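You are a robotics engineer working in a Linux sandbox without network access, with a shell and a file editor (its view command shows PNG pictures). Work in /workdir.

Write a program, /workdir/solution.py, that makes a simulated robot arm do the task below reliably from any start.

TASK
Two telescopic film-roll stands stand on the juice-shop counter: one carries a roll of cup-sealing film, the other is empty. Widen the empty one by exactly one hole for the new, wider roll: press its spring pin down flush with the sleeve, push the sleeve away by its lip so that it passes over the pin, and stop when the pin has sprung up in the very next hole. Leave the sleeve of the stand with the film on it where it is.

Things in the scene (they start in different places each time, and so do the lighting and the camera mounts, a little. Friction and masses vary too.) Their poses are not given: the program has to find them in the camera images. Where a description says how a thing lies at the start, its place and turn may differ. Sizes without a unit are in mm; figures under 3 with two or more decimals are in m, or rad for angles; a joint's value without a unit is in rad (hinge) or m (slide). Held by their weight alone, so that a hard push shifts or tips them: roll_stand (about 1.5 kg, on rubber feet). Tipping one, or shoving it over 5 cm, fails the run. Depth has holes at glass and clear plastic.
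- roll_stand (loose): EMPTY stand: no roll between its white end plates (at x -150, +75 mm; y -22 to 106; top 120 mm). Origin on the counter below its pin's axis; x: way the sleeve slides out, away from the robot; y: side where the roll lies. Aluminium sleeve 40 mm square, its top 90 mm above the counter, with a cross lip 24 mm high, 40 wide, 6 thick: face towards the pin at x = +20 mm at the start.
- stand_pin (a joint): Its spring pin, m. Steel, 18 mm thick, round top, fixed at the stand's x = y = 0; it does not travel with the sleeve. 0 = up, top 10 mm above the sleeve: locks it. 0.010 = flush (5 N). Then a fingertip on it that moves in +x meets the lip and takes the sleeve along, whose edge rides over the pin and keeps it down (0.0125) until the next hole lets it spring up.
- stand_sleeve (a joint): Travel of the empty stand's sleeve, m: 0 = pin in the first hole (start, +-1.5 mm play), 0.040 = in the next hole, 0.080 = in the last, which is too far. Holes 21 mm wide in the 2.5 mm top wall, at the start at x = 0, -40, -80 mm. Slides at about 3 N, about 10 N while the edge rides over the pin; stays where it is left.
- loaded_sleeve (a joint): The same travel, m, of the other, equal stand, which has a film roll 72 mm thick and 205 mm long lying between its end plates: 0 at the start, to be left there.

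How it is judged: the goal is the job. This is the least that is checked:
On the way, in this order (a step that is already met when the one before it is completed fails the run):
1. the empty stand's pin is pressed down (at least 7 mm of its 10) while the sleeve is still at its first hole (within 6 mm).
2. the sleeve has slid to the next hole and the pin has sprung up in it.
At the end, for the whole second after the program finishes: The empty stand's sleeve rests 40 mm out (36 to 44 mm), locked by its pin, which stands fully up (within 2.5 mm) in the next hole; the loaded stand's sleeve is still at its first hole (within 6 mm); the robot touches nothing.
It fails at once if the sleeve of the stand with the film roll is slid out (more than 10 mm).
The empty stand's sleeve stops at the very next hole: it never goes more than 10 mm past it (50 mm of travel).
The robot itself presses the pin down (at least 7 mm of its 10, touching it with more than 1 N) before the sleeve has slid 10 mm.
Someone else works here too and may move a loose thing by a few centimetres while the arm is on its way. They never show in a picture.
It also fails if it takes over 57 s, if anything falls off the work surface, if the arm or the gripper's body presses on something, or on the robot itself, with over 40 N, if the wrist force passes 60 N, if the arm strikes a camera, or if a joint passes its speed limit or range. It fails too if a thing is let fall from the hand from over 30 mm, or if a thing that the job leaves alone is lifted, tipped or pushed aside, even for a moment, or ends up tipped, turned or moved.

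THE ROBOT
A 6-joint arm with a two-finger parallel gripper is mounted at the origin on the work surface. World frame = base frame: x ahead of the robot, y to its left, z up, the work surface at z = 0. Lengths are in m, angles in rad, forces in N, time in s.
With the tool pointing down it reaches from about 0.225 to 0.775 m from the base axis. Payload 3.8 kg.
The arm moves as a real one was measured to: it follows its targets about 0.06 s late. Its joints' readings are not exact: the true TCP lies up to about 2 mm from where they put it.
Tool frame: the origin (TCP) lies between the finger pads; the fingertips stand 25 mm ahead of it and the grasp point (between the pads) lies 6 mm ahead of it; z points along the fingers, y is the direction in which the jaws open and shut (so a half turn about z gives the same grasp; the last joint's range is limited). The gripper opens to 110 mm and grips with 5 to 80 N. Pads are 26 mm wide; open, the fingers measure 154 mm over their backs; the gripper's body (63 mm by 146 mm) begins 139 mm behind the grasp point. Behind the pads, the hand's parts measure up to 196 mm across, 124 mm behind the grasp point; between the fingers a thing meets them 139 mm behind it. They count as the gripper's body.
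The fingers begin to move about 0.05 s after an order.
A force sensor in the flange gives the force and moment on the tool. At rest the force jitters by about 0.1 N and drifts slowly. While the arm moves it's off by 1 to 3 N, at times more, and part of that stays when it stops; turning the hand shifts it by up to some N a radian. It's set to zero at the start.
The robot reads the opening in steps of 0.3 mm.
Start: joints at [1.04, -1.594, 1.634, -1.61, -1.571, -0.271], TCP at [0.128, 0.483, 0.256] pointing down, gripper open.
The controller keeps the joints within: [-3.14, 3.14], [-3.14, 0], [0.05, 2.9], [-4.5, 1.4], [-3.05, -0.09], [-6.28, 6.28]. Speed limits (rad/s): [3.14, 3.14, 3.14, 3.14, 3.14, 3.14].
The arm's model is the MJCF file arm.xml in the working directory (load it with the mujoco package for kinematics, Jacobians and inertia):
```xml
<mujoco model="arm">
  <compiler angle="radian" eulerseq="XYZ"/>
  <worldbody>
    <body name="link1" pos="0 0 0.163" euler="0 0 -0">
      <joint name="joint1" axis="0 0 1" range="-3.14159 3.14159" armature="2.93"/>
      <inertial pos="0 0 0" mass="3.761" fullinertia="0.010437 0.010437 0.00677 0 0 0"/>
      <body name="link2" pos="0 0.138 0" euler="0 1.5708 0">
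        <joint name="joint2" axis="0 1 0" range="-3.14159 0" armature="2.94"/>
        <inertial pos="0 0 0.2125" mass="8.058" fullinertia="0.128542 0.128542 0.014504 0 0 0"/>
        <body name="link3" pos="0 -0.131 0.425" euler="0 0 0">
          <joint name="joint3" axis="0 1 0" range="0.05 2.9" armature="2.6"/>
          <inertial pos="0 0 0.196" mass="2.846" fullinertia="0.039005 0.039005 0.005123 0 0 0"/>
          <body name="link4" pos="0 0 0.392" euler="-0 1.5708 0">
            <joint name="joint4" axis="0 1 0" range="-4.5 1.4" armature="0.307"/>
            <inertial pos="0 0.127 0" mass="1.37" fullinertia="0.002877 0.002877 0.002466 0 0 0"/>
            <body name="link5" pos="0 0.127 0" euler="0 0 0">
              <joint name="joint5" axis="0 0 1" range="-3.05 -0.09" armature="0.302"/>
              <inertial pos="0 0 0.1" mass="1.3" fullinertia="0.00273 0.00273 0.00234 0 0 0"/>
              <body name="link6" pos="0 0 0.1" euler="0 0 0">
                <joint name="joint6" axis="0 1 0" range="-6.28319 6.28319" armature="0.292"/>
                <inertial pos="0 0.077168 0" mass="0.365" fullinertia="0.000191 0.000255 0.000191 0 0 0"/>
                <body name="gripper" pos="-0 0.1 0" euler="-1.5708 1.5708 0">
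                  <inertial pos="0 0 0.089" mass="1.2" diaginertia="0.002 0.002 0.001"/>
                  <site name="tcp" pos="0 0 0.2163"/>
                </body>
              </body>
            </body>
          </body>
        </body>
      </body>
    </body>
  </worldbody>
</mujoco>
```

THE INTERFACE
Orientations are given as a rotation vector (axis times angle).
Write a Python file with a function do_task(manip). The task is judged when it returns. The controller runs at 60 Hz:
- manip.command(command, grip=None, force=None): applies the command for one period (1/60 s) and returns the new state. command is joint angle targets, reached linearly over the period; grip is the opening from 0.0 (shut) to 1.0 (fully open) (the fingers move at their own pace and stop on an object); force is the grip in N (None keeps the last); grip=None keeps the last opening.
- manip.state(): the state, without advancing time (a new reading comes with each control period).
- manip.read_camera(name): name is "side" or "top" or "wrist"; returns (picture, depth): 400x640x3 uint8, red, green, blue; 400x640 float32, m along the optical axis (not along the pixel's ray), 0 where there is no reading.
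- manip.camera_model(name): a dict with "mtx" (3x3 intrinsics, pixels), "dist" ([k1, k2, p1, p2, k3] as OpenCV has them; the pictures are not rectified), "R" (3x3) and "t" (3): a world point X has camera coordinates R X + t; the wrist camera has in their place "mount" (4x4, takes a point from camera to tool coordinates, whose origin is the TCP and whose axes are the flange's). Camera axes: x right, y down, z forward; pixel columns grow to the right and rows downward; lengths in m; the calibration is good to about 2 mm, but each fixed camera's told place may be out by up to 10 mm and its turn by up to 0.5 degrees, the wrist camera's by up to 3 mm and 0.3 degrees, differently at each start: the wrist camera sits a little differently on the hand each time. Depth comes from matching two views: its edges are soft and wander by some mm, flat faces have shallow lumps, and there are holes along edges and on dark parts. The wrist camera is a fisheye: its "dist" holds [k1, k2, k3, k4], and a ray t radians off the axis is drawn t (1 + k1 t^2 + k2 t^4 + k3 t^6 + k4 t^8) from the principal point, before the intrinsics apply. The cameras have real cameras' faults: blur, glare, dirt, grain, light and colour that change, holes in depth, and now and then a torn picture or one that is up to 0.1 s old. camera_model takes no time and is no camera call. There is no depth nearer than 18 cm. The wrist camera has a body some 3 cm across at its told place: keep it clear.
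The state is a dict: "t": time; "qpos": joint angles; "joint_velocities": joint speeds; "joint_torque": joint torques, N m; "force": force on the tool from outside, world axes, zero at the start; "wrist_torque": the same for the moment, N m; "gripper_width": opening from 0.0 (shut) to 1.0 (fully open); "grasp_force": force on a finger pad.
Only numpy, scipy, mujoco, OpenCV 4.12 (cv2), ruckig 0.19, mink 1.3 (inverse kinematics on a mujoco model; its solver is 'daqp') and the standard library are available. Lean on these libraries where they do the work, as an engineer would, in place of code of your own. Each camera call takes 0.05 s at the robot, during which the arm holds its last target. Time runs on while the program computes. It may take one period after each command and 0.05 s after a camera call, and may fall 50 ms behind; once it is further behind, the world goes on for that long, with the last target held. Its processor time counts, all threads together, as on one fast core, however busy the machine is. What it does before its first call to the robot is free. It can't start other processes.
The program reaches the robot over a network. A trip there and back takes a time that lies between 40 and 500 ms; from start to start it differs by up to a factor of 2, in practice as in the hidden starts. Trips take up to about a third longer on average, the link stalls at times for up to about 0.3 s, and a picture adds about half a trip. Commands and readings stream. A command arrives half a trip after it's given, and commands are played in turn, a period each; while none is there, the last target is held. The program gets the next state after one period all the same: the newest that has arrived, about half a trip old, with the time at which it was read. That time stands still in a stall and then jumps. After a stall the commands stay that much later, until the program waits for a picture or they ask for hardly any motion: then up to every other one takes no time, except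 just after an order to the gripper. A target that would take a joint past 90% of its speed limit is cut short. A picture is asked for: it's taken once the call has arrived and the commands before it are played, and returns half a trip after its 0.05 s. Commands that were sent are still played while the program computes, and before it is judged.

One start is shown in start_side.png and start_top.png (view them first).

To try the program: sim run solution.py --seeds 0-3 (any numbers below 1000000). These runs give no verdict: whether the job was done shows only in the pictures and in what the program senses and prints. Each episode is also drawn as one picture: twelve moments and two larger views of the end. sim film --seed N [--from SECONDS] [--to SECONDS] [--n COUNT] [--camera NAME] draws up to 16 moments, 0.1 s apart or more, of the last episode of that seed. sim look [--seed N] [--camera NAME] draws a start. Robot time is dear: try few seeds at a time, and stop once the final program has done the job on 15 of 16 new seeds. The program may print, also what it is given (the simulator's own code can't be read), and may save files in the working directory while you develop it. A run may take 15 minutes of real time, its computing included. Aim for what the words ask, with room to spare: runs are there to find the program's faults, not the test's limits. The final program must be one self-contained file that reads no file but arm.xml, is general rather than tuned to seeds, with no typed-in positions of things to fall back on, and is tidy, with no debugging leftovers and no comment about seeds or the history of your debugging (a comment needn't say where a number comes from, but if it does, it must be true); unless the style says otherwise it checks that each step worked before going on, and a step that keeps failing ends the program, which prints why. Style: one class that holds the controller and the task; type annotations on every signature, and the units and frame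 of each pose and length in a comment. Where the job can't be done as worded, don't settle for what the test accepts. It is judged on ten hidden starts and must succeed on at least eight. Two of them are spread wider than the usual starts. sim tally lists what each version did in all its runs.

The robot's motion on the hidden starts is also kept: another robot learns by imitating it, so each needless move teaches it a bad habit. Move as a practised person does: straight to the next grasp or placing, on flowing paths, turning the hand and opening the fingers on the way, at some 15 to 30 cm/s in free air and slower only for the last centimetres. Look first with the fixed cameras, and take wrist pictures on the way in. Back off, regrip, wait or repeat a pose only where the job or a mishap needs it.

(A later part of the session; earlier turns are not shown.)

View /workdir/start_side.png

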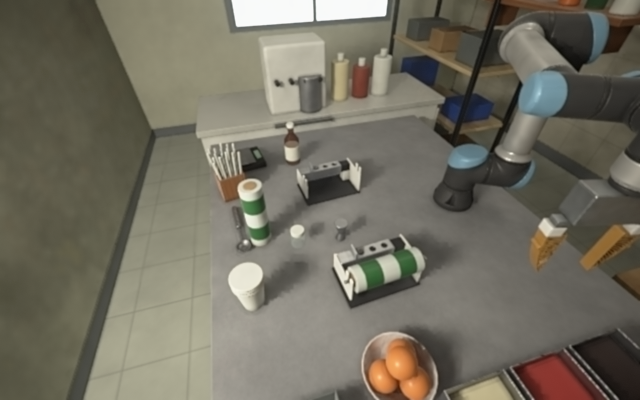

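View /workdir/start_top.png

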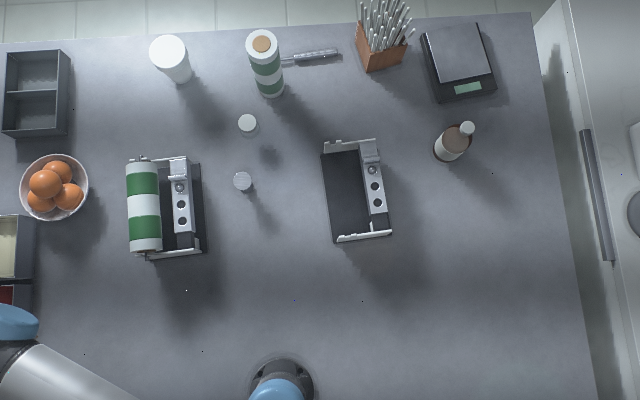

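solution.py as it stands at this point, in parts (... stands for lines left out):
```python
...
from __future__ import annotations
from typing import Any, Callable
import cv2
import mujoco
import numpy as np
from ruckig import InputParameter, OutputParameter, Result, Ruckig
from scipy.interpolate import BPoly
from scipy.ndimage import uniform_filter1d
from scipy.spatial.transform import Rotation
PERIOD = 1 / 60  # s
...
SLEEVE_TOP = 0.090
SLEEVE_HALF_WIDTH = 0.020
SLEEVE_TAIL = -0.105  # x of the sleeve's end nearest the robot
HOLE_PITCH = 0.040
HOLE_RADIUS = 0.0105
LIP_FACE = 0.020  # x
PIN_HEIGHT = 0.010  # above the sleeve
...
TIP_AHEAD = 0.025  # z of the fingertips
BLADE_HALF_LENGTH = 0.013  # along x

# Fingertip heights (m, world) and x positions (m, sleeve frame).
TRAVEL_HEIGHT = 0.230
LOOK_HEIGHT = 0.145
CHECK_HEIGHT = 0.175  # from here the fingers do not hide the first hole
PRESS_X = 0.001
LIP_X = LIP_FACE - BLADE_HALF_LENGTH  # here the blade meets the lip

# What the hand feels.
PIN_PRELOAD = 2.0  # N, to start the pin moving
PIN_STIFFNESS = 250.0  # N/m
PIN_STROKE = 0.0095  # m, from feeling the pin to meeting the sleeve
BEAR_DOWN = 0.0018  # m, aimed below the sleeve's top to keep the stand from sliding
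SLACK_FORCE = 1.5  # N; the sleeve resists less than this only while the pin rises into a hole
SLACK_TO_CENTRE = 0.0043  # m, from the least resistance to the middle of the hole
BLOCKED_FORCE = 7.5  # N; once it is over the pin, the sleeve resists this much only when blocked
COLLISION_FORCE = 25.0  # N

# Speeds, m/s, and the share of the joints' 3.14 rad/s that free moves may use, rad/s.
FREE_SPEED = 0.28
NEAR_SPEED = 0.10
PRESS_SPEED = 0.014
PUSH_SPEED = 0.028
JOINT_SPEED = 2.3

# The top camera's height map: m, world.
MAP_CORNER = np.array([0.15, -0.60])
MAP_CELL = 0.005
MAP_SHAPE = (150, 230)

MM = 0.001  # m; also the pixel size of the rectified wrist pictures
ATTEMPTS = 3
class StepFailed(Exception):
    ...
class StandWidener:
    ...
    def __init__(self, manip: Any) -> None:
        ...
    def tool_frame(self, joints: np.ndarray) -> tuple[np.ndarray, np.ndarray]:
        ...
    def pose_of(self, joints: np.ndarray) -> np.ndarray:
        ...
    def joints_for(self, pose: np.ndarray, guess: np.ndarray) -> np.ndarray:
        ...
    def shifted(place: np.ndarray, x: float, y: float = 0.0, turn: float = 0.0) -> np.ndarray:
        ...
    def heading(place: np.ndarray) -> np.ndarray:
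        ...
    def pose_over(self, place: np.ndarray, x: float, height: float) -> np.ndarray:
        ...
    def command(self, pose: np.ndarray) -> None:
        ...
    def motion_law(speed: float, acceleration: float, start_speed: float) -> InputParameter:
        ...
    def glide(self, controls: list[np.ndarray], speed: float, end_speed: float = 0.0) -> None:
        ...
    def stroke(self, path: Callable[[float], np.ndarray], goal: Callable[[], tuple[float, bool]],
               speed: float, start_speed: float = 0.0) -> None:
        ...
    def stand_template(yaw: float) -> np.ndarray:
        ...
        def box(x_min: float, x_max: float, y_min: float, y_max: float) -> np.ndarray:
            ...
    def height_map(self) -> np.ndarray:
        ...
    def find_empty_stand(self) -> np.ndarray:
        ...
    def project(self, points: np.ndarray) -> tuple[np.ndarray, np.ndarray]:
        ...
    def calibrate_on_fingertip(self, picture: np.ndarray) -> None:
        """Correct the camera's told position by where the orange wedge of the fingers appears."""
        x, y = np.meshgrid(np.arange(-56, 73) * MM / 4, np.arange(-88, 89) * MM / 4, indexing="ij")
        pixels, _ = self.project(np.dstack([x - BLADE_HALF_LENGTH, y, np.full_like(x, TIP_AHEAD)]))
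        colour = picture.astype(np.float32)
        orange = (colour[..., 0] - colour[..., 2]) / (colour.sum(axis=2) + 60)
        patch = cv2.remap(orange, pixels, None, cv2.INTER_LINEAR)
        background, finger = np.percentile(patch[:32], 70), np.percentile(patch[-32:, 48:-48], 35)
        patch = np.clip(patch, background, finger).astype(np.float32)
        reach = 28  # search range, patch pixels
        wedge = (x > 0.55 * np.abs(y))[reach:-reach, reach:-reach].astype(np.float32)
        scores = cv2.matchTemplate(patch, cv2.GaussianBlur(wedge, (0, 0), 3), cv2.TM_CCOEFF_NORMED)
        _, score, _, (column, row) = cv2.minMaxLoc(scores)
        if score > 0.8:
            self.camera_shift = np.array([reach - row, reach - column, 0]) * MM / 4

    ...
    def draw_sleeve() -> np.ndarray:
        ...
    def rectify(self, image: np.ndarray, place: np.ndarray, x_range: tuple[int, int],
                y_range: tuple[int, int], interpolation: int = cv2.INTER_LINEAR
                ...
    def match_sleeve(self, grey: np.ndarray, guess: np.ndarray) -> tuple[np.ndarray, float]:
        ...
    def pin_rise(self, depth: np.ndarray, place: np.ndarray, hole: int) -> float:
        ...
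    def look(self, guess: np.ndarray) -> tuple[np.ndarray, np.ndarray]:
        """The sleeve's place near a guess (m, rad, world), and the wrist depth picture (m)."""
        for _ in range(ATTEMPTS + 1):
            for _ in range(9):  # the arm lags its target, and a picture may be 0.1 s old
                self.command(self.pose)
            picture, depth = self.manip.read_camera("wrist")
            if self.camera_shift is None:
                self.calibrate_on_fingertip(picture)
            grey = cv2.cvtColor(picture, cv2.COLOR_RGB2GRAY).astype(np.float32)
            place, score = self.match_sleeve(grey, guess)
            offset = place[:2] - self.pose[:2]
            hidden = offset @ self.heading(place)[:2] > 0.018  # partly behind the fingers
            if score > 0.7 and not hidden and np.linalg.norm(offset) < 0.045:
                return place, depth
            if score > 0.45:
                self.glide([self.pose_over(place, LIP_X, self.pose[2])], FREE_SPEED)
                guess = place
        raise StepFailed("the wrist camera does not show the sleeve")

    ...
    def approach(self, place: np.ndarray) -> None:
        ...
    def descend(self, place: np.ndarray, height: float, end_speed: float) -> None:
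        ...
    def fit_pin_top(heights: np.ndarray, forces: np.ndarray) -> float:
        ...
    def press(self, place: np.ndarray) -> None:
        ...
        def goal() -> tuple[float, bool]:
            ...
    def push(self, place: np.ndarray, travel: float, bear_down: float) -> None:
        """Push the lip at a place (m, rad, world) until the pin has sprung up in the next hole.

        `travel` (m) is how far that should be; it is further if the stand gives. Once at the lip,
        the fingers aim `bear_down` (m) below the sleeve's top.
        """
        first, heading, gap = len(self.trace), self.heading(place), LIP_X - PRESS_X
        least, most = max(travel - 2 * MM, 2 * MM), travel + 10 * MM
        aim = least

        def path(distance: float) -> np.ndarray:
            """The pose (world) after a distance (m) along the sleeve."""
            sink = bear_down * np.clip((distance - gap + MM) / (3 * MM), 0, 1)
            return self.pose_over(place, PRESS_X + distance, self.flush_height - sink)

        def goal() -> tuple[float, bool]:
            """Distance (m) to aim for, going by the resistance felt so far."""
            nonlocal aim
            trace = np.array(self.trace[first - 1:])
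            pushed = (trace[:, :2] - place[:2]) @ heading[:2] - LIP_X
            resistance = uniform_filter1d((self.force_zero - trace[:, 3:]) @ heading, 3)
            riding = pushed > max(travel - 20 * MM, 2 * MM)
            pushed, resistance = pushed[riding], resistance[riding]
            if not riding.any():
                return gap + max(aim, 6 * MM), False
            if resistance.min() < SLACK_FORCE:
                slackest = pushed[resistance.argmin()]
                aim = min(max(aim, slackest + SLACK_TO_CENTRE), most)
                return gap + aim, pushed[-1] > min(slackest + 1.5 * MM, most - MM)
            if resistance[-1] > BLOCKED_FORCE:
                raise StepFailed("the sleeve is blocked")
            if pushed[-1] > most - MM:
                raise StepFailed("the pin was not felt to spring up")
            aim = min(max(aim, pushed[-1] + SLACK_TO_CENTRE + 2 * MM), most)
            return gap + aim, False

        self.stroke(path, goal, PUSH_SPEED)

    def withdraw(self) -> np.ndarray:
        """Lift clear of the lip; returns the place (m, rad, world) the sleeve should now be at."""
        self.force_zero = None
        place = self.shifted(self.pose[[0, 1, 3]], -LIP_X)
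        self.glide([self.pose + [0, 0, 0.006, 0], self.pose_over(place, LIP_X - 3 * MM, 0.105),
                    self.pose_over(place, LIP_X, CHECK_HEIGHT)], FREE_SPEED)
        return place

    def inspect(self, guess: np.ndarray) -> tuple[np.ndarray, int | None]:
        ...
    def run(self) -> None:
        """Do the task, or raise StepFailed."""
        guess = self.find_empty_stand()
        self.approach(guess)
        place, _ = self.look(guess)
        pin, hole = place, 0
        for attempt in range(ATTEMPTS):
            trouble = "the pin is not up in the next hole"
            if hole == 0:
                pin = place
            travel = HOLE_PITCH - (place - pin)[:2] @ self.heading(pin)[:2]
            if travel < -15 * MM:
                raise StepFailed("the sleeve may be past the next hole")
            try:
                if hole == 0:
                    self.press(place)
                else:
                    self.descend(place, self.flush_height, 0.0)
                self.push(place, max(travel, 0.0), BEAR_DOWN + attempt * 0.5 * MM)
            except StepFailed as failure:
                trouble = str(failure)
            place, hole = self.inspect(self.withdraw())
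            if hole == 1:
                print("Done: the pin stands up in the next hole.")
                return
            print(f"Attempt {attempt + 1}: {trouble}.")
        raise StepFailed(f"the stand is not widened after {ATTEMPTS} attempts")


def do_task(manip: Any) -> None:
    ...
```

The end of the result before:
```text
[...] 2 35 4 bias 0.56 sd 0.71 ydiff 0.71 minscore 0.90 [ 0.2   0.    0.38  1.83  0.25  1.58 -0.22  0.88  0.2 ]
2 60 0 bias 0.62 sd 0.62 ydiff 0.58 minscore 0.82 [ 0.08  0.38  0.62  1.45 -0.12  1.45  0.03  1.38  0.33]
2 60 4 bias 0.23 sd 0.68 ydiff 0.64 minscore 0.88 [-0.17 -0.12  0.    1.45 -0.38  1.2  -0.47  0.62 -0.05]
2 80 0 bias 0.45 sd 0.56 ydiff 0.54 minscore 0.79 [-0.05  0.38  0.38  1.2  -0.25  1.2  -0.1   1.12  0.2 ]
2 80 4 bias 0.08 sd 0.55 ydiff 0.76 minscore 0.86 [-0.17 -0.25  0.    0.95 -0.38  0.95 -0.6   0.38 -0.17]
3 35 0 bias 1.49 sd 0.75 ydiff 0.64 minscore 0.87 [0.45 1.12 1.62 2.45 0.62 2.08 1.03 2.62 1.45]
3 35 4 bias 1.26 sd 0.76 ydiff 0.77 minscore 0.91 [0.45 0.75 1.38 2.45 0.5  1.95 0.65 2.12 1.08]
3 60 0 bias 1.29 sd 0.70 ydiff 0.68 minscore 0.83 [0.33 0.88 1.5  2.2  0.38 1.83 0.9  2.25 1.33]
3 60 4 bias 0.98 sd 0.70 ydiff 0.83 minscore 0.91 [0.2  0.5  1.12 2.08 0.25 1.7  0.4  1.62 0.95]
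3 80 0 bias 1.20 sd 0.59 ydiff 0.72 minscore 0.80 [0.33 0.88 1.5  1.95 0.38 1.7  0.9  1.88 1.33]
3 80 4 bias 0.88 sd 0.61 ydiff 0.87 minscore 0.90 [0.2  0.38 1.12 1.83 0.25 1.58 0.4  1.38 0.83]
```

```bash
cd /workdir; cat > ed.py <<'E'
s=open('solution.py').read()
def rep(a,b):
    global s
    assert s.count(a)==1,a; s=s.replace(a,b)
i=s.index("        colour = picture.astype"); j=s.index("        reach = 28")
s=s[:i]+'''        colour = cv2.remap(picture.astype(np.float32), pixels, None, cv2.INTER_LINEAR)
        colour = cv2.GaussianBlur(colour, (0, 0), 4)
        colour /= colour[:32].mean(axis=(0, 1)) + 1  # what lies ahead of the tip is grey
        orange = (colour[..., 0] - colour[..., 2]) / (colour.sum(axis=2) + 0.15)
        ahead, finger = np.percentile(orange[:32], 70), np.percentile(orange[-32:, 48:-48], 80)
        patch = np.clip(orange, ahead, finger).astype(np.float32)
'''+s[j:]
rep("if score > 0.8:\n            self.camera_shift","if score > 0.75 and finger > ahead:\n            self.camera_shift")
rep("PRESS_X = 0.001","PRESS_X = 0.0")
rep("SLACK_TO_CENTRE = 0.0043","SLACK_TO_CENTRE = 0.0036")
rep("max(travel - 2 * MM, 2 * MM)","max(travel - 3 * MM, 2 * MM)")
rep("(distance - gap + MM) / (3 * MM)","(distance - gap) / (2.5 * MM)")
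rep("SLACK_TO_CENTRE + 2 * MM)","SLACK_TO_CENTRE + 3 * MM)")
rep('''        self.glide([self.pose + [0, 0, 0.006, 0], self.pose_over(place, LIP_X - 3 * MM, 0.105),
                    self.pose_over(place, LIP_X, CHECK_HEIGHT)], FREE_SPEED)''','''        off_lip = self.pose_over(place, LIP_X - 3 * MM, self.pose[2] + 0.018)
        clear = self.pose_over(place, LIP_X, CHECK_HEIGHT)
        self.glide([self.pose + [0, 0, 0.006, 0], off_lip, clear], FREE_SPEED)''')
open('solution.py','w').write(s)
E
python ed.py
mk(){ (cat solution.py hook.py; cat) > $1; }
mk tA.py <<'E'
_f=Dbg.find_empty_stand
Dbg.find_empty_stand=lambda s:s.shifted(_f(s),-.045,.015,.15)
E
mk tB.py <<'E'
_p=Dbg.push
def _push(s,p,t,b):
    if not hasattr(s,'once'):
        s.once=1
        s.stroke(lambda d:s.pose_over(p,d,s.flush_height-b*np.clip((d-.007)/.0025,0,1)),lambda:(.025,True),PUSH_SPEED); return
    _p(s,p,t,b)
Dbg.push=_push
E
mk tC.py <<'E'
_p=Dbg.press
def _press(s,p):
    if not hasattr(s,'once'): s.once=1; p=s.shifted(p,-.03,.008)
    _p(s,p)
Dbg.press=_press
E
sim run tA.py --seeds 8; sim run tB.py --seeds 9;  sim run tC.py --seeds 10
```

```text
seed 8: ran (11.47 s, 0.05 s of it while the program computed)
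  peaks (forces smoothed over 0.04 s; joint_speed as a share of its limit): {'wrist_N': 15.14, 'joint_speed': 0.63}
  printed:
    score 0.91 score 0.97 look t=4.09 [ 37.8 -17.8 -10.2] shift [-1.75  0.75  0.  ] rise [ 9.9 -2.3]
    flush 89.4
    pushed to 47.2
    score 0.93 look t=9.75 [ 0.7 -0.1 -0.2] shift [-1.75  0.75  0.  ] rise [-1.8 10. ]
    Done: the pin stands up in the next hole.
    data/r1799221457294288942.pkl
seed 8 drawn, picture: /workdir/pics/film_21_8.png
1 run
seed 9: ran (14.7 s, 0.08 s of it while the program computed)
  peaks (forces smoothed over 0.04 s; joint_speed as a share of its limit): {'wrist_N': 15.11, 'joint_speed': 0.49}
  printed:
    score 0.97 look t=4.00 [-10.8  -3.4  -1.8] shift [-0.75  2.25  0.  ] rise [10.1 -2.5]
    score 0.97 look t=8.70 [-0.2  0.1  0.1] shift [-0.75  2.25  0.  ] rise [-2.7 -2.5]
    Attempt 1: the pin is not up in the next hole.
    flush 89.4
    pushed to 29.0
    score 0.90 look t=12.97 [0.3 0.2 0. ] shift [-0.75  2.25  0.  ] rise [-2.   9.4]
    Done: the pin stands up in the next hole.
    data/r1799221498465518249.pkl
seed 9 drawn, picture: /workdir/pics/film_22_9.png
1 run
seed 10: ran (18.27 s, 0.07 s of it while the program computed)
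  peaks (forces smoothed over 0.04 s; joint_speed as a share of its limit): {'wrist_N': 14.97, 'joint_speed': 0.43}
  printed:
    score 0.97 look t=4.73 [3.5 2.  2.1] shift [-2.25 -2.75  0.  ] rise [10.9 -2.1]
    score 0.97 score 0.98 look t=9.95 [36.7 -9.1  0.2] shift [-2.25 -2.75  0.  ] rise [ 9.3 -1.8]
    Attempt 1: the pin's spring was not felt.
    flush 89.9
    pushed to 47.4
    score 0.94 look t=16.37 [ 0.7 -0.1 -0.1] shift [-2.25 -2.75  0.  ] rise [-3.  10.2]
    Done: the pin stands up in the next hole.
    data/r1799221544752866176.pkl
seed 10 drawn, picture: /workdir/pics/film_23_10.png
1 run
```

```bash
cd /workdir; cat > ed.py <<'E'
s=open('solution.py').read()
def rep(a,b):
    global s
    assert s.count(a)==1,a; s=s.replace(a,b)
rep('''                print("Done: the pin stands up in the next hole.")''','''                moved = np.linalg.norm((place - pin)[:2])
                print(f"Done: the sleeve moved {moved / MM:.1f} mm; the pin is up in the next hole.")''')
rep('''            if score > 0.45:
''','''            if score > 0.45:
                print(f"The sleeve is {np.linalg.norm(offset) / MM:.0f} mm off; looking again.")
''')
rep('''        pin, hole = place, 0
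''','''        pin, hole = place, 0  # the sleeve's place before it slid, and the hole the pin is up in
''')
rep('''is moved {moved''','''is moved {moved''') if 0 else None
rep("# Speeds, m/s, and the share of the joints' 3.14 rad/s that free moves may use, rad/s.","# Speeds of the fingertips, m/s.")
rep("JOINT_SPEED = 2.3","JOINT_SPEED = 2.3  # rad/s, the most that free moves ask of a joint")
rep("the sleeve moved {moved / MM:.1f} mm; the pin is up in the next hole.","sleeve moved {moved / MM:.1f} mm, pin up in the next hole.")
open('solution.py','w').write(s)
E
python ed.py; awk 'length>100' solution.py; sed -n '1,125p;290,460p' solution.py; sim run solution.py --seeds 100-107
```

```text
"""Widen the empty film-roll stand by one hole.

The shut fingers form a blade. Laid along the sleeve it bridges the hole, holds the pin flush and
pushes the lip. The top camera picks the empty stand, the wrist camera places its sleeve and checks
the result, and the force sensor gives the pin's height and tells when the pin has sprung up.

Lengths are in m, angles in rad, forces in N, times in s. Frames:
  world   the robot's base: z up, the counter at z = 0.
  tool    origin at the TCP, z along the fingers.
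  sleeve  origin on the counter below the sleeve's first hole, x the way it slides out, z up.
A "place" is the world (x, y, yaw) of a sleeve frame. A "pose" is the world (x, y, z, yaw) of the
middle of the fingertips, the hand pointing down and yaw being the heading of the tool's x axis.
"""
from __future__ import annotations

from typing import Any, Callable

import cv2
import mujoco
import numpy as np
from ruckig import InputParameter, OutputParameter, Result, Ruckig
from scipy.interpolate import BPoly
from scipy.ndimage import uniform_filter1d
from scipy.spatial.transform import Rotation

PERIOD = 1 / 60  # s

# The stand: m, sleeve frame.
SLEEVE_TOP = 0.090
SLEEVE_HALF_WIDTH = 0.020
SLEEVE_TAIL = -0.105  # x of the sleeve's end nearest the robot
HOLE_PITCH = 0.040
HOLE_RADIUS = 0.0105
LIP_FACE = 0.020  # x
PIN_HEIGHT = 0.010  # above the sleeve

# The hand: m, tool frame.
TIP_AHEAD = 0.025  # z of the fingertips
BLADE_HALF_LENGTH = 0.013  # along x

# Fingertip heights (m, world) and x positions (m, sleeve frame).
TRAVEL_HEIGHT = 0.230
LOOK_HEIGHT = 0.145
CHECK_HEIGHT = 0.175  # from here the fingers do not hide the first hole
PRESS_X = 0.0
LIP_X = LIP_FACE - BLADE_HALF_LENGTH  # here the blade meets the lip

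# What the hand feels.
PIN_PRELOAD = 2.0  # N, to start the pin moving
PIN_STIFFNESS = 250.0  # N/m
PIN_STROKE = 0.0095  # m, from feeling the pin to meeting the sleeve
BEAR_DOWN = 0.0018  # m, aimed below the sleeve's top to keep the stand from sliding
SLACK_FORCE = 1.5  # N; the sleeve resists less than this only while the pin rises into a hole
SLACK_TO_CENTRE = 0.0036  # m, from the least resistance to the middle of the hole
BLOCKED_FORCE = 7.5  # N; once it is over the pin, the sleeve resists this much only when blocked
COLLISION_FORCE = 25.0  # N

# Speeds of the fingertips, m/s.
FREE_SPEED = 0.28
NEAR_SPEED = 0.10
PRESS_SPEED = 0.014
PUSH_SPEED = 0.028
JOINT_SPEED = 2.3  # rad/s, the most that free moves ask of a joint

# The top camera's height map: m, world.
MAP_CORNER = np.array([0.15, -0.60])
MAP_CELL = 0.005
MAP_SHAPE = (150, 230)

MM = 0.001  # m; also the pixel size of the rectified wrist pictures
ATTEMPTS = 3


class StepFailed(Exception):
    """A step did not work; the message says why."""


class StandWidener:
    """The arm's controller and the task."""

    def __init__(self, manip: Any) -> None:
        cv2.setNumThreads(1)
        self.manip = manip
        self.model = mujoco.MjModel.from_xml_path("arm.xml")
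        self.data = mujoco.MjData(self.model)
        self.stand_yaws = np.radians(np.arange(-72, 73, 4))  # rad, world
        self.stand_templates = [self.stand_template(yaw) for yaw in self.stand_yaws]
        self.sleeve_template = self.draw_sleeve()
        self.wrist = manip.camera_model("wrist")
        self.state = manip.state()
        self.joints = np.array(self.state["qpos"])  # rad, last target
        self.pose = self.pose_of(self.joints)  # last target
        self.trace: list[np.ndarray] = []  # measured fingertip position (m) and force (N), world
        self.force_zero: np.ndarray | None = None  # N, world; set while contact is being watched
        self.flush_height = SLEEVE_TOP  # m, world: fingertip height at which the pin is flush
        self.camera_shift: np.ndarray | None = None  # m, tool: true minus told camera position

    # ------------------------------------------------------------------ kinematics

    def tool_frame(self, joints: np.ndarray) -> tuple[np.ndarray, np.ndarray]:
        """The TCP's position (m) and rotation matrix in the world, for joint angles in rad."""
        self.data.qpos[:] = joints
        mujoco.mj_kinematics(self.model, self.data)
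        return self.data.site_xpos[0].copy(), self.data.site_xmat[0].reshape(3, 3).copy()

    def pose_of(self, joints: np.ndarray) -> np.ndarray:
        """The pose (m, rad, world) for joint angles in rad."""
        tcp, axes = self.tool_frame(joints)
        return np.r_[tcp + TIP_AHEAD * axes[:, 2], np.arctan2(axes[1, 0], axes[0, 0])]

    def joints_for(self, pose: np.ndarray, guess: np.ndarray) -> np.ndarray:
        """Joint angles (rad) near `guess` for a pose (m, rad, world), by Newton steps."""
        wanted = Rotation.from_euler("xz", [np.pi, pose[3]]).as_matrix()
        joints, jacobian = guess.copy(), np.zeros((6, 6))
        for _ in range(10):
            tcp, axes = self.tool_frame(joints)
            error = np.r_[pose[:3] + [0, 0, TIP_AHEAD] - tcp,
                          Rotation.from_matrix(wanted @ axes.T).as_rotvec()]
            if np.abs(error).max() < 1e-6:
                return joints
            mujoco.mj_comPos(self.model, self.data)
            mujoco.mj_jacSite(self.model, self.data, jacobian[:3], jacobian[3:], 0)
            joints += np.linalg.solve(jacobian, error)
        raise StepFailed(f"the arm cannot reach {pose.round(3)}")

        return cv2.GaussianBlur(small, (0, 0), 1)

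    def rectify(self, image: np.ndarray, place: np.ndarray, x_range: tuple[int, int],
                y_range: tuple[int, int], interpolation: int = cv2.INTER_LINEAR
                ) -> tuple[np.ndarray, np.ndarray]:
        """A wrist image on the plane of the sleeve's top, and that plane's depths (m).

        The ranges are in mm in the frame of the place (m, rad, world); columns run along x.
        """
        x, y = np.meshgrid(np.arange(*x_range) * MM, np.arange(*y_range) * MM)
        cos, sin = np.cos(place[2]), np.sin(place[2])
        points = np.dstack([place[0] + cos * x - sin * y, place[1] + sin * x + cos * y,
                            np.full_like(x, SLEEVE_TOP)])
        tcp, axes = self.tool_frame(self.joints)
        pixels, depths = self.project((points - tcp) @ axes)
        return cv2.remap(image, pixels, None, interpolation), depths

    def match_sleeve(self, grey: np.ndarray, guess: np.ndarray) -> tuple[np.ndarray, float]:
        """The sleeve's place near a guess (m, rad, world) in a wrist picture, and its score."""
        reach = 70  # mm
        view, _ = self.rectify(grey, guess, (-115 - reach, -15 + reach), (-28 - reach, 29 + reach))
        best, place = -1.0, guess
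        for degrees in range(-24, 25, 4):
            turn = cv2.getRotationMatrix2D((115 + reach, 28 + reach), degrees, 1)
            turned = cv2.warpAffine(view, turn, view.shape[::-1], borderMode=cv2.BORDER_REPLICATE)
            scores = cv2.matchTemplate(turned, self.sleeve_template, cv2.TM_CCOEFF_NORMED)
            _, score, _, corner = cv2.minMaxLoc(scores)
            if score > best:
                best = score
                place = self.shifted(guess + [0, 0, np.radians(degrees)],
                                     *(np.array(corner) - reach) * MM)
        view, _ = self.rectify(grey, place, (-125, -5), (-38, 39))
        try:
            score, warp = cv2.findTransformECC(
                self.sleeve_template, view, np.float32([[1, 0, 10], [0, 1, 10]]),
                cv2.MOTION_EUCLIDEAN, (cv2.TERM_CRITERIA_COUNT | cv2.TERM_CRITERIA_EPS, 30, 1e-4),
                None, 1)
        except cv2.error:
            return place, 0.0
        x, y = (warp @ [115, 28, 1] - [125, 38]) * MM
        return self.shifted(place, x, y, np.arctan2(warp[1, 0], warp[0, 0])), score

    def pin_rise(self, depth: np.ndarray, place: np.ndarray, hole: int) -> float:
        """How far (m) what is in a hole (0 = the first) stands above the sleeve; nan if unseen."""
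        centre = self.shifted(place, -hole * HOLE_PITCH)
        seen, plane = self.rectify(depth, centre, (-26, 7), (-14, 15), cv2.INTER_NEAREST)
        rise = np.where(seen > 0, plane - seen, np.nan)
        top, wall = rise[10:19, 24:], rise[:, :11]
        if np.isfinite(top).mean() < 0.3 or np.isfinite(wall).mean() < 0.3:
            return np.nan
        return np.nanpercentile(top, 70) - np.nanmedian(wall)

    def look(self, guess: np.ndarray) -> tuple[np.ndarray, np.ndarray]:
        """The sleeve's place near a guess (m, rad, world), and the wrist depth picture (m)."""
        for _ in range(ATTEMPTS + 1):
            for _ in range(9):  # the arm lags its target, and a picture may be 0.1 s old
                self.command(self.pose)
            picture, depth = self.manip.read_camera("wrist")
            if self.camera_shift is None:
                self.calibrate_on_fingertip(picture)
            grey = cv2.cvtColor(picture, cv2.COLOR_RGB2GRAY).astype(np.float32)
            place, score = self.match_sleeve(grey, guess)
            offset = place[:2] - self.pose[:2]
            hidden = offset @ self.heading(place)[:2] > 0.018  # partly behind the fingers
            if score > 0.7 and not hidden and np.linalg.norm(offset) < 0.045:
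                return place, depth
            if score > 0.45:
                print(f"The sleeve is {np.linalg.norm(offset) / MM:.0f} mm off; looking again.")
                self.glide([self.pose_over(place, LIP_X, self.pose[2])], FREE_SPEED)
                guess = place
        raise StepFailed("the wrist camera does not show the sleeve")

    # ------------------------------------------------------------------ task

    def approach(self, place: np.ndarray) -> None:
        """Swing over the things on the counter to above the pin at a place (m, rad, world)."""
        goal = self.pose_over(place, LIP_X, LOOK_HEIGHT)
        over = self.pose_over(place, LIP_X, TRAVEL_HEIGHT)
        self.glide([(self.pose + over) / 2, over, over, goal], FREE_SPEED)

    def descend(self, place: np.ndarray, height: float, end_speed: float) -> None:
        """Come down behind the lip at a place (m, rad, world) to a height (m), ending in m/s."""
        self.force_zero = np.array(self.state["force"])
        heights = (self.pose[2] - 0.008, self.pose[2] - 0.016, height)
        self.glide([self.pose_over(place, PRESS_X, z) for z in heights], NEAR_SPEED, end_speed)

    @staticmethod
    def fit_pin_top(heights: np.ndarray, forces: np.ndarray) -> float:
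        """The fingertip height (m, world) at which upward forces (N) show the pin's spring."""
        tops = SLEEVE_TOP + PIN_HEIGHT + np.arange(-4, 3.05, 0.1) * MM
        pressed = tops[:, None] - heights
        springs = (PIN_PRELOAD * np.clip(pressed / MM + 0.5, 0, 1)
                   + PIN_STIFFNESS * np.maximum(pressed, 0))
        best = np.var(forces - springs, axis=1).argmin()
        if not 0.5 < np.polyfit(springs[best], forces, 1)[0] < 2.0:
            raise StepFailed("the pin's spring was not felt")
        return tops[best]

    def press(self, place: np.ndarray) -> None:
        """Press the pin in the first hole of the sleeve at a place (m, rad, world) flush."""
        top = SLEEVE_TOP + PIN_HEIGHT
        first = len(self.trace)
        self.descend(place, top + 6 * MM, PRESS_SPEED)
        start = self.pose

        def goal() -> tuple[float, bool]:
            """Depth (m) below the start: the nominal one until the pin's top has been felt."""
            trace = np.array(self.trace[first:])
            if trace[-1, 2] > top - 5 * MM:
                return start[2] - SLEEVE_TOP, False
            slow = trace[trace[:, 2] < start[2]]
            if len(slow) < 10:
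                raise StepFailed("too few force readings came in")
            self.flush_height = self.fit_pin_top(slow[:, 2], slow[:, 5]) - PIN_STROKE
            self.force_zero = np.median(slow[:8, 3:], axis=0)
            return start[2] - self.flush_height, True

        self.stroke(lambda depth: start - [0, 0, depth, 0], goal, PRESS_SPEED, PRESS_SPEED)

    def push(self, place: np.ndarray, travel: float, bear_down: float) -> None:
        """Push the lip at a place (m, rad, world) until the pin has sprung up in the next hole.

        `travel` (m) is how far that should be; it is further if the stand gives. Once at the lip,
        the fingers aim `bear_down` (m) below the sleeve's top.
        """
        first, heading, gap = len(self.trace), self.heading(place), LIP_X - PRESS_X
        least, most = max(travel - 3 * MM, 2 * MM), travel + 10 * MM
        aim = least

        def path(distance: float) -> np.ndarray:
            """The pose (world) after a distance (m) along the sleeve."""
            sink = bear_down * np.clip((distance - gap) / (2.5 * MM), 0, 1)
            return self.pose_over(place, PRESS_X + distance, self.flush_height - sink)

        def goal() -> tuple[float, bool]:
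            """Distance (m) to aim for, going by the resistance felt so far."""
            nonlocal aim
            trace = np.array(self.trace[first - 1:])
            pushed = (trace[:, :2] - place[:2]) @ heading[:2] - LIP_X
            resistance = uniform_filter1d((self.force_zero - trace[:, 3:]) @ heading, 3)
            riding = pushed > max(travel - 20 * MM, 2 * MM)
            pushed, resistance = pushed[riding], resistance[riding]
            if not riding.any():
                return gap + max(aim, 6 * MM), False
            if resistance.min() < SLACK_FORCE:
                slackest = pushed[resistance.argmin()]
                aim = min(max(aim, slackest + SLACK_TO_CENTRE), most)
                return gap + aim, pushed[-1] > min(slackest + 1.5 * MM, most - MM)
            if resistance[-1] > BLOCKED_FORCE:
                raise StepFailed("the sleeve is blocked")
            if pushed[-1] > most - MM:
                raise StepFailed("the pin was not felt to spring up")
            aim = min(max(aim, pushed[-1] + SLACK_TO_CENTRE + 3 * MM), most)
            return gap + aim, False

        self.stroke(path, goal, PUSH_SPEED)

    def withdraw(self) -> np.ndarray:
        """Lift clear of the lip; returns the place (m, rad, world) the sleeve should now be at."""
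        self.force_zero = None
        place = self.shifted(self.pose[[0, 1, 3]], -LIP_X)
        off_lip = self.pose_over(place, LIP_X - 3 * MM, self.pose[2] + 0.018)
        clear = self.pose_over(place, LIP_X, CHECK_HEIGHT)
        self.glide([self.pose + [0, 0, 0.006, 0], off_lip, clear], FREE_SPEED)
        return place

    def inspect(self, guess: np.ndarray) -> tuple[np.ndarray, int | None]:
        """The sleeve's place near a guess (m, rad, world), and the hole the pin stands up in."""
        for _ in range(ATTEMPTS):
            place, depth = self.look(guess)
            first, second = (self.pin_rise(depth, place, hole) for hole in (0, 1))
seed 100: ran (11.1 s, 0.09 s of it while the program computed)
  peaks (forces smoothed over 0.04 s; joint_speed as a share of its limit): {'wrist_N': 13.77, 'joint_speed': 0.57}
  printed:
    Done: sleeve moved 40.3 mm, pin up in the next hole.
seed 101: ran (12.03 s, 0.06 s of it while the program computed)
  peaks (forces smoothed over 0.04 s; joint_speed as a share of its limit): {'wrist_N': 14.29, 'joint_speed': 0.48}
  printed:
    Done: sleeve moved 41.0 mm, pin up in the next hole.
seed 102: ran (10.52 s, 0.09 s of it while the program computed)
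  peaks (forces smoothed over 0.04 s; joint_speed as a share of its limit): {'wrist_N': 15.5, 'joint_speed': 0.6}
  printed:
    Done: sleeve moved 41.6 mm, pin up in the next hole.
seed 103: ran (12.97 s, 0.06 s of it while the program computed)
  peaks (forces smoothed over 0.04 s; joint_speed as a share of its limit): {'wrist_N': 17.71, 'joint_speed': 0.46}
  printed:
    Done: sleeve moved 41.3 mm, pin up in the next hole.
seed 104: ran (10.73 s, 0.06 s of it while the program computed)
  peaks (forces smoothed over 0.04 s; joint_speed as a share of its limit): {'wrist_N': 13.02, 'joint_speed': 0.41}
  printed:
    Done: sleeve moved 41.0 mm, pin up in the next hole.
seed 105: ran (11.06 s, 0.09 s of it while the program computed)
  peaks (forces smoothed over 0.04 s; joint_speed as a share of its limit): {'wrist_N': 14.47, 'joint_speed': 0.47}
  printed:
    Done: sleeve moved 41.1 mm, pin up in the next hole.
seed 106: ran (12.66 s, 0.07 s of it while the program computed)
  peaks (forces smoothed over 0.04 s; joint_speed as a share of its limit): {'wrist_N': 12.85, 'joint_speed': 0.49}
  printed:
    Done: sleeve moved 40.6 mm, pin up in the next hole.
seed 107: ran (11.28 s, 0.08 s of it while the program computed)
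  peaks (forces smoothed over 0.04 s; joint_speed as a share of its limit): {'wrist_N': 15.79, 'joint_speed': 0.54}
  printed:
    Done: sleeve moved 40.5 mm, pin up in the next hole.
seed 100 drawn, picture: /workdir/pics/film_31_100.png
seed 101 drawn, picture: /workdir/pics/film_31_101.png
seed 102 drawn, picture: /workdir/pics/film_31_102.png
seed 103 drawn, picture: /workdir/pics/film_31_103.png
seed 104 drawn, picture: /workdir/pics/film_31_104.png
seed 105 drawn, picture: /workdir/pics/film_31_105.png
seed 106 drawn, picture: /workdir/pics/film_31_106.png
seed 107 drawn, picture: /workdir/pics/film_31_107.png
8 run
```

```bash
cd /workdir; sim run solution.py --seeds 108-115 | grep -v drawn; python -c "
import cv2,glob,numpy as np
fs=sorted(glob.glob('pics/film_*_1[01][0-9].png'),key=lambda f:f[-7:]); print(len(fs))
o=[]
for f in fs:
    im=cv2.imread(f); a=cv2.resize(im[800:930,255:355],None,fx=2,fy=2,interpolation=cv2.INTER_CUBIC); b=cv2.resize(im[675:,600:],(347,260)); c=np.hstack([a,b]); cv2.putText(c,f[-7:-4],(2,14),0,.5,(0,255,255)); o.append(c)
cv2.imwrite('m.png',np.vstack([np.hstack(o[i:i+4]) for i in range(0,16,4)]))"
```

View /workdir/m.png

```text
seed 108: ran (11.22 s, 0.1 s of it while the program computed)
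  peaks (forces smoothed over 0.04 s; joint_speed as a share of its limit): {'wrist_N': 14.78, 'joint_speed': 0.43}
  printed:
    Done: sleeve moved 39.8 mm, pin up in the next hole.
seed 109: ran (12.53 s, 0.1 s of it while the program computed)
  peaks (forces smoothed over 0.04 s; joint_speed as a share of its limit): {'wrist_N': 14.12, 'joint_speed': 0.47}
  printed:
    Done: sleeve moved 39.3 mm, pin up in the next hole.
seed 110: ran (10.57 s, 0.05 s of it while the program computed)
  peaks (forces smoothed over 0.04 s; joint_speed as a share of its limit): {'wrist_N': 13.11, 'joint_speed': 0.51}
  printed:
    Done: sleeve moved 39.6 mm, pin up in the next hole.
seed 111: ran (10.58 s, 0.08 s of it while the program computed)
  peaks (forces smoothed over 0.04 s; joint_speed as a share of its limit): {'wrist_N': 15.47, 'joint_speed': 0.58}
  printed:
    Done: sleeve moved 40.3 mm, pin up in the next hole.
seed 112: ran (10.13 s, 0.08 s of it while the program computed)
  peaks (forces smoothed over 0.04 s; joint_speed as a share of its limit): {'wrist_N': 18.07, 'joint_speed': 0.6}
  printed:
    Done: sleeve moved 41.3 mm, pin up in the next hole.
seed 113: ran (12.05 s, 0.07 s of it while the program computed)
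  peaks (forces smoothed over 0.04 s; joint_speed as a share of its limit): {'wrist_N': 14.22, 'joint_speed': 0.49}
  printed:
    Done: sleeve moved 40.3 mm, pin up in the next hole.
seed 114: ran (12.59 s, 0.08 s of it while the program computed)
  peaks (forces smoothed over 0.04 s; joint_speed as a share of its limit): {'wrist_N': 13.84, 'joint_speed': 0.42}
  printed:
    Done: sleeve moved 40.8 mm, pin up in the next hole.
seed 115: ran (11.93 s, 0.13 s of it while the program computed)
  peaks (forces smoothed over 0.04 s; joint_speed as a share of its limit): {'wrist_N': 14.43, 'joint_speed': 0.49}
  printed:
    Done: sleeve moved 40.1 mm, pin up in the next hole.
8 run
16
```

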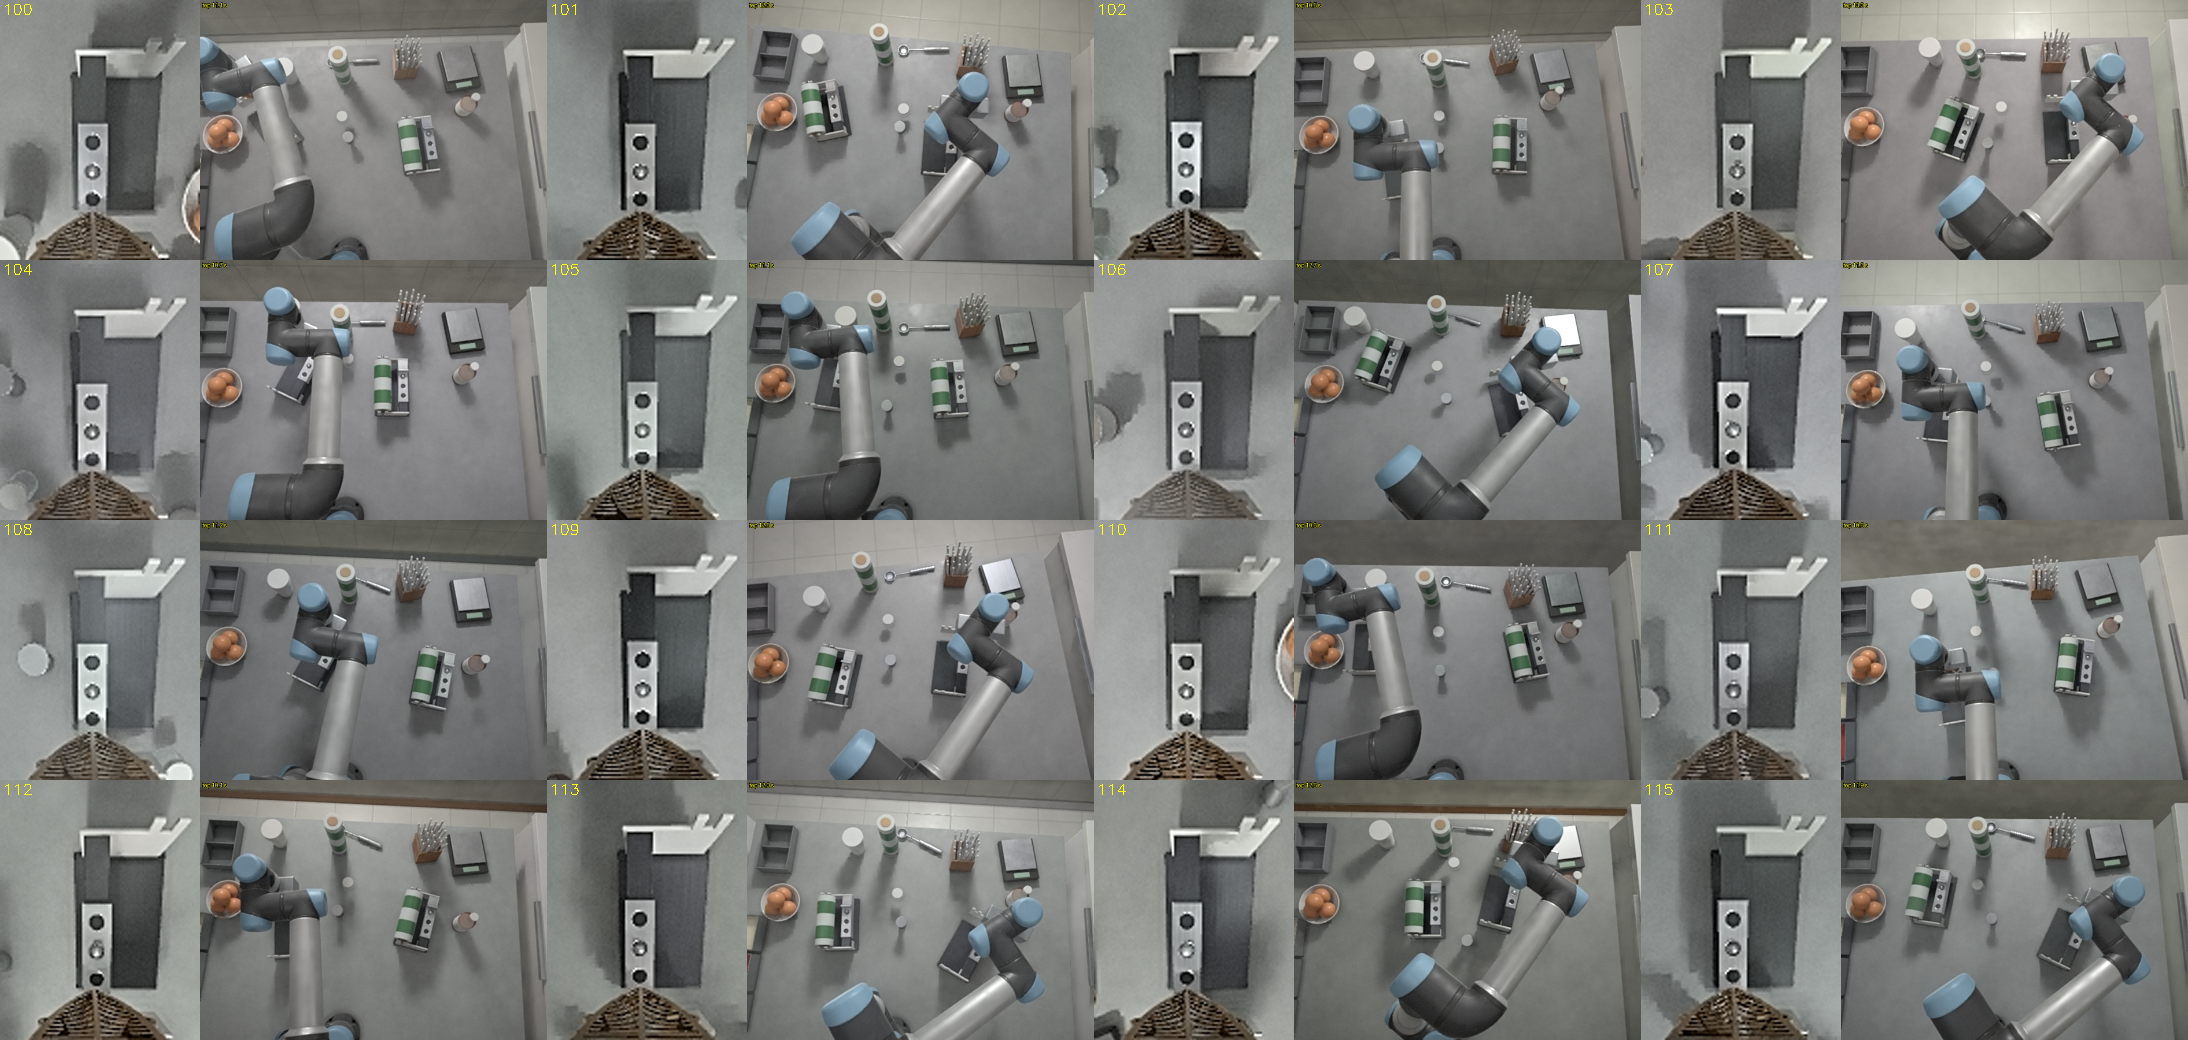

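```bash
cd /workdir; sim film --seed 114 --from 4 --to 12.5 --n 4 --camera side; sim tally | tail -20; rm -f ed.py exp.py dbg.py t[ABC].py; cp $(ls -t pics/part_*114.png | head -1) m.png
```

View /workdir/m.png

```text
picture: /workdir/pics/part_1_114.png
version 1, grab.py: 6 runs, on seeds 0-5; peak wrist force 0 N, highest fall 0 mm, largest shift of a thing to be left alone 0 mm
version 2, exp.py: 3 runs, on seeds 1-3; peak wrist force 3 N, highest fall 0 mm, largest shift of a thing to be left alone 0 mm
version 3, exp.py: 2 runs, on seeds 1-2; peak wrist force 24 N, highest fall 0 mm, largest shift of a thing to be left alone 0 mm
version 4, dbg.py: 4 runs, on seeds 1-4; peak wrist force 13 N, highest fall 0 mm, largest shift of a thing to be left alone 0 mm
version 5, dbg.py: 5 runs, on seeds 3-7; peak wrist force 15 N, highest fall 0 mm, largest shift of a thing to be left alone 0 mm
version 6, tA.py: 1 runs, on seeds 8; peak wrist force 15 N, highest fall 0 mm, largest shift of a thing to be left alone 0 mm
version 7, tB.py: 1 runs, on seeds 9; peak wrist force 15 N, highest fall 0 mm, largest shift of a thing to be left alone 0 mm
version 8, tC.py: 1 runs, on seeds 10; peak wrist force 15 N, highest fall 0 mm, largest shift of a thing to be left alone 0 mm
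version 9, solution.py as it stands: 16 runs, on seeds 100-115; peak wrist force 18 N, highest fall 0 mm, largest shift of a thing to be left alone 0 mm
```

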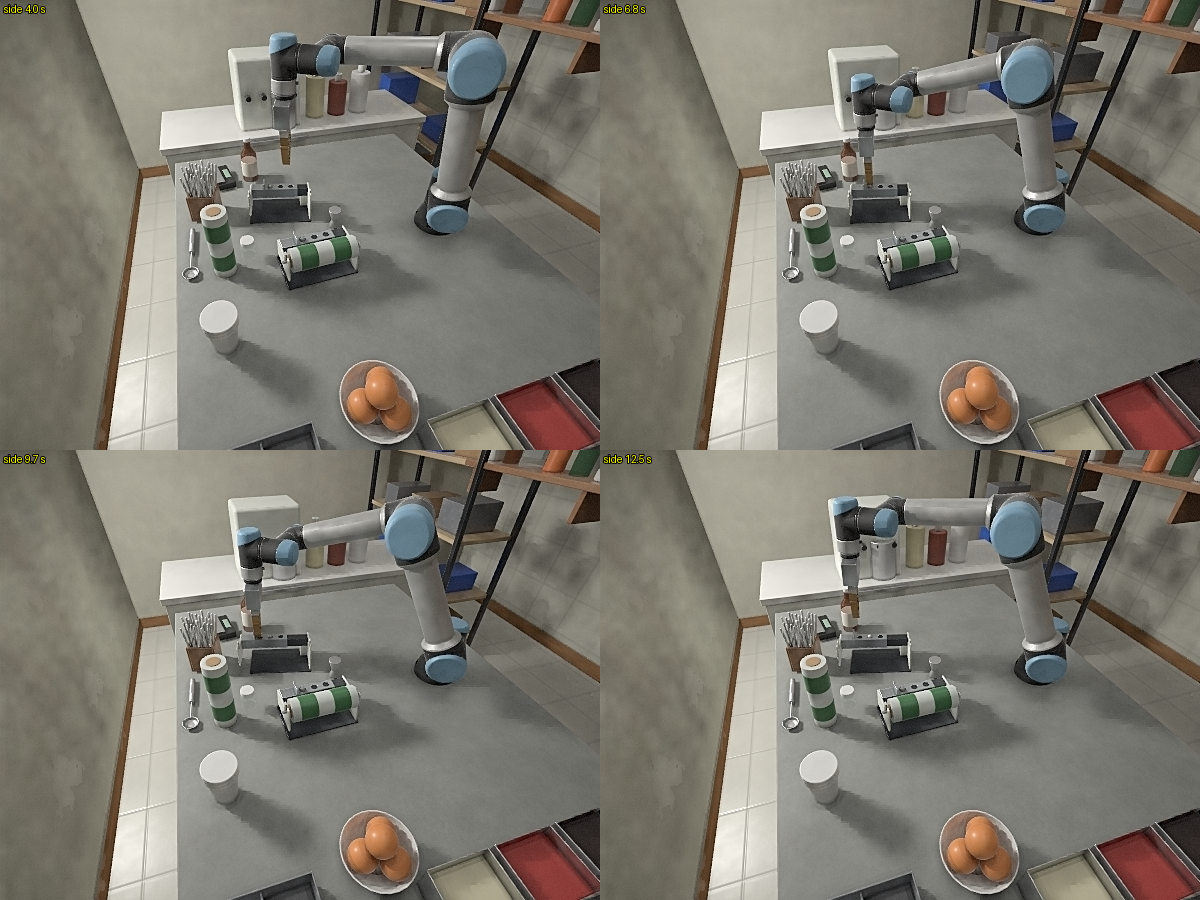

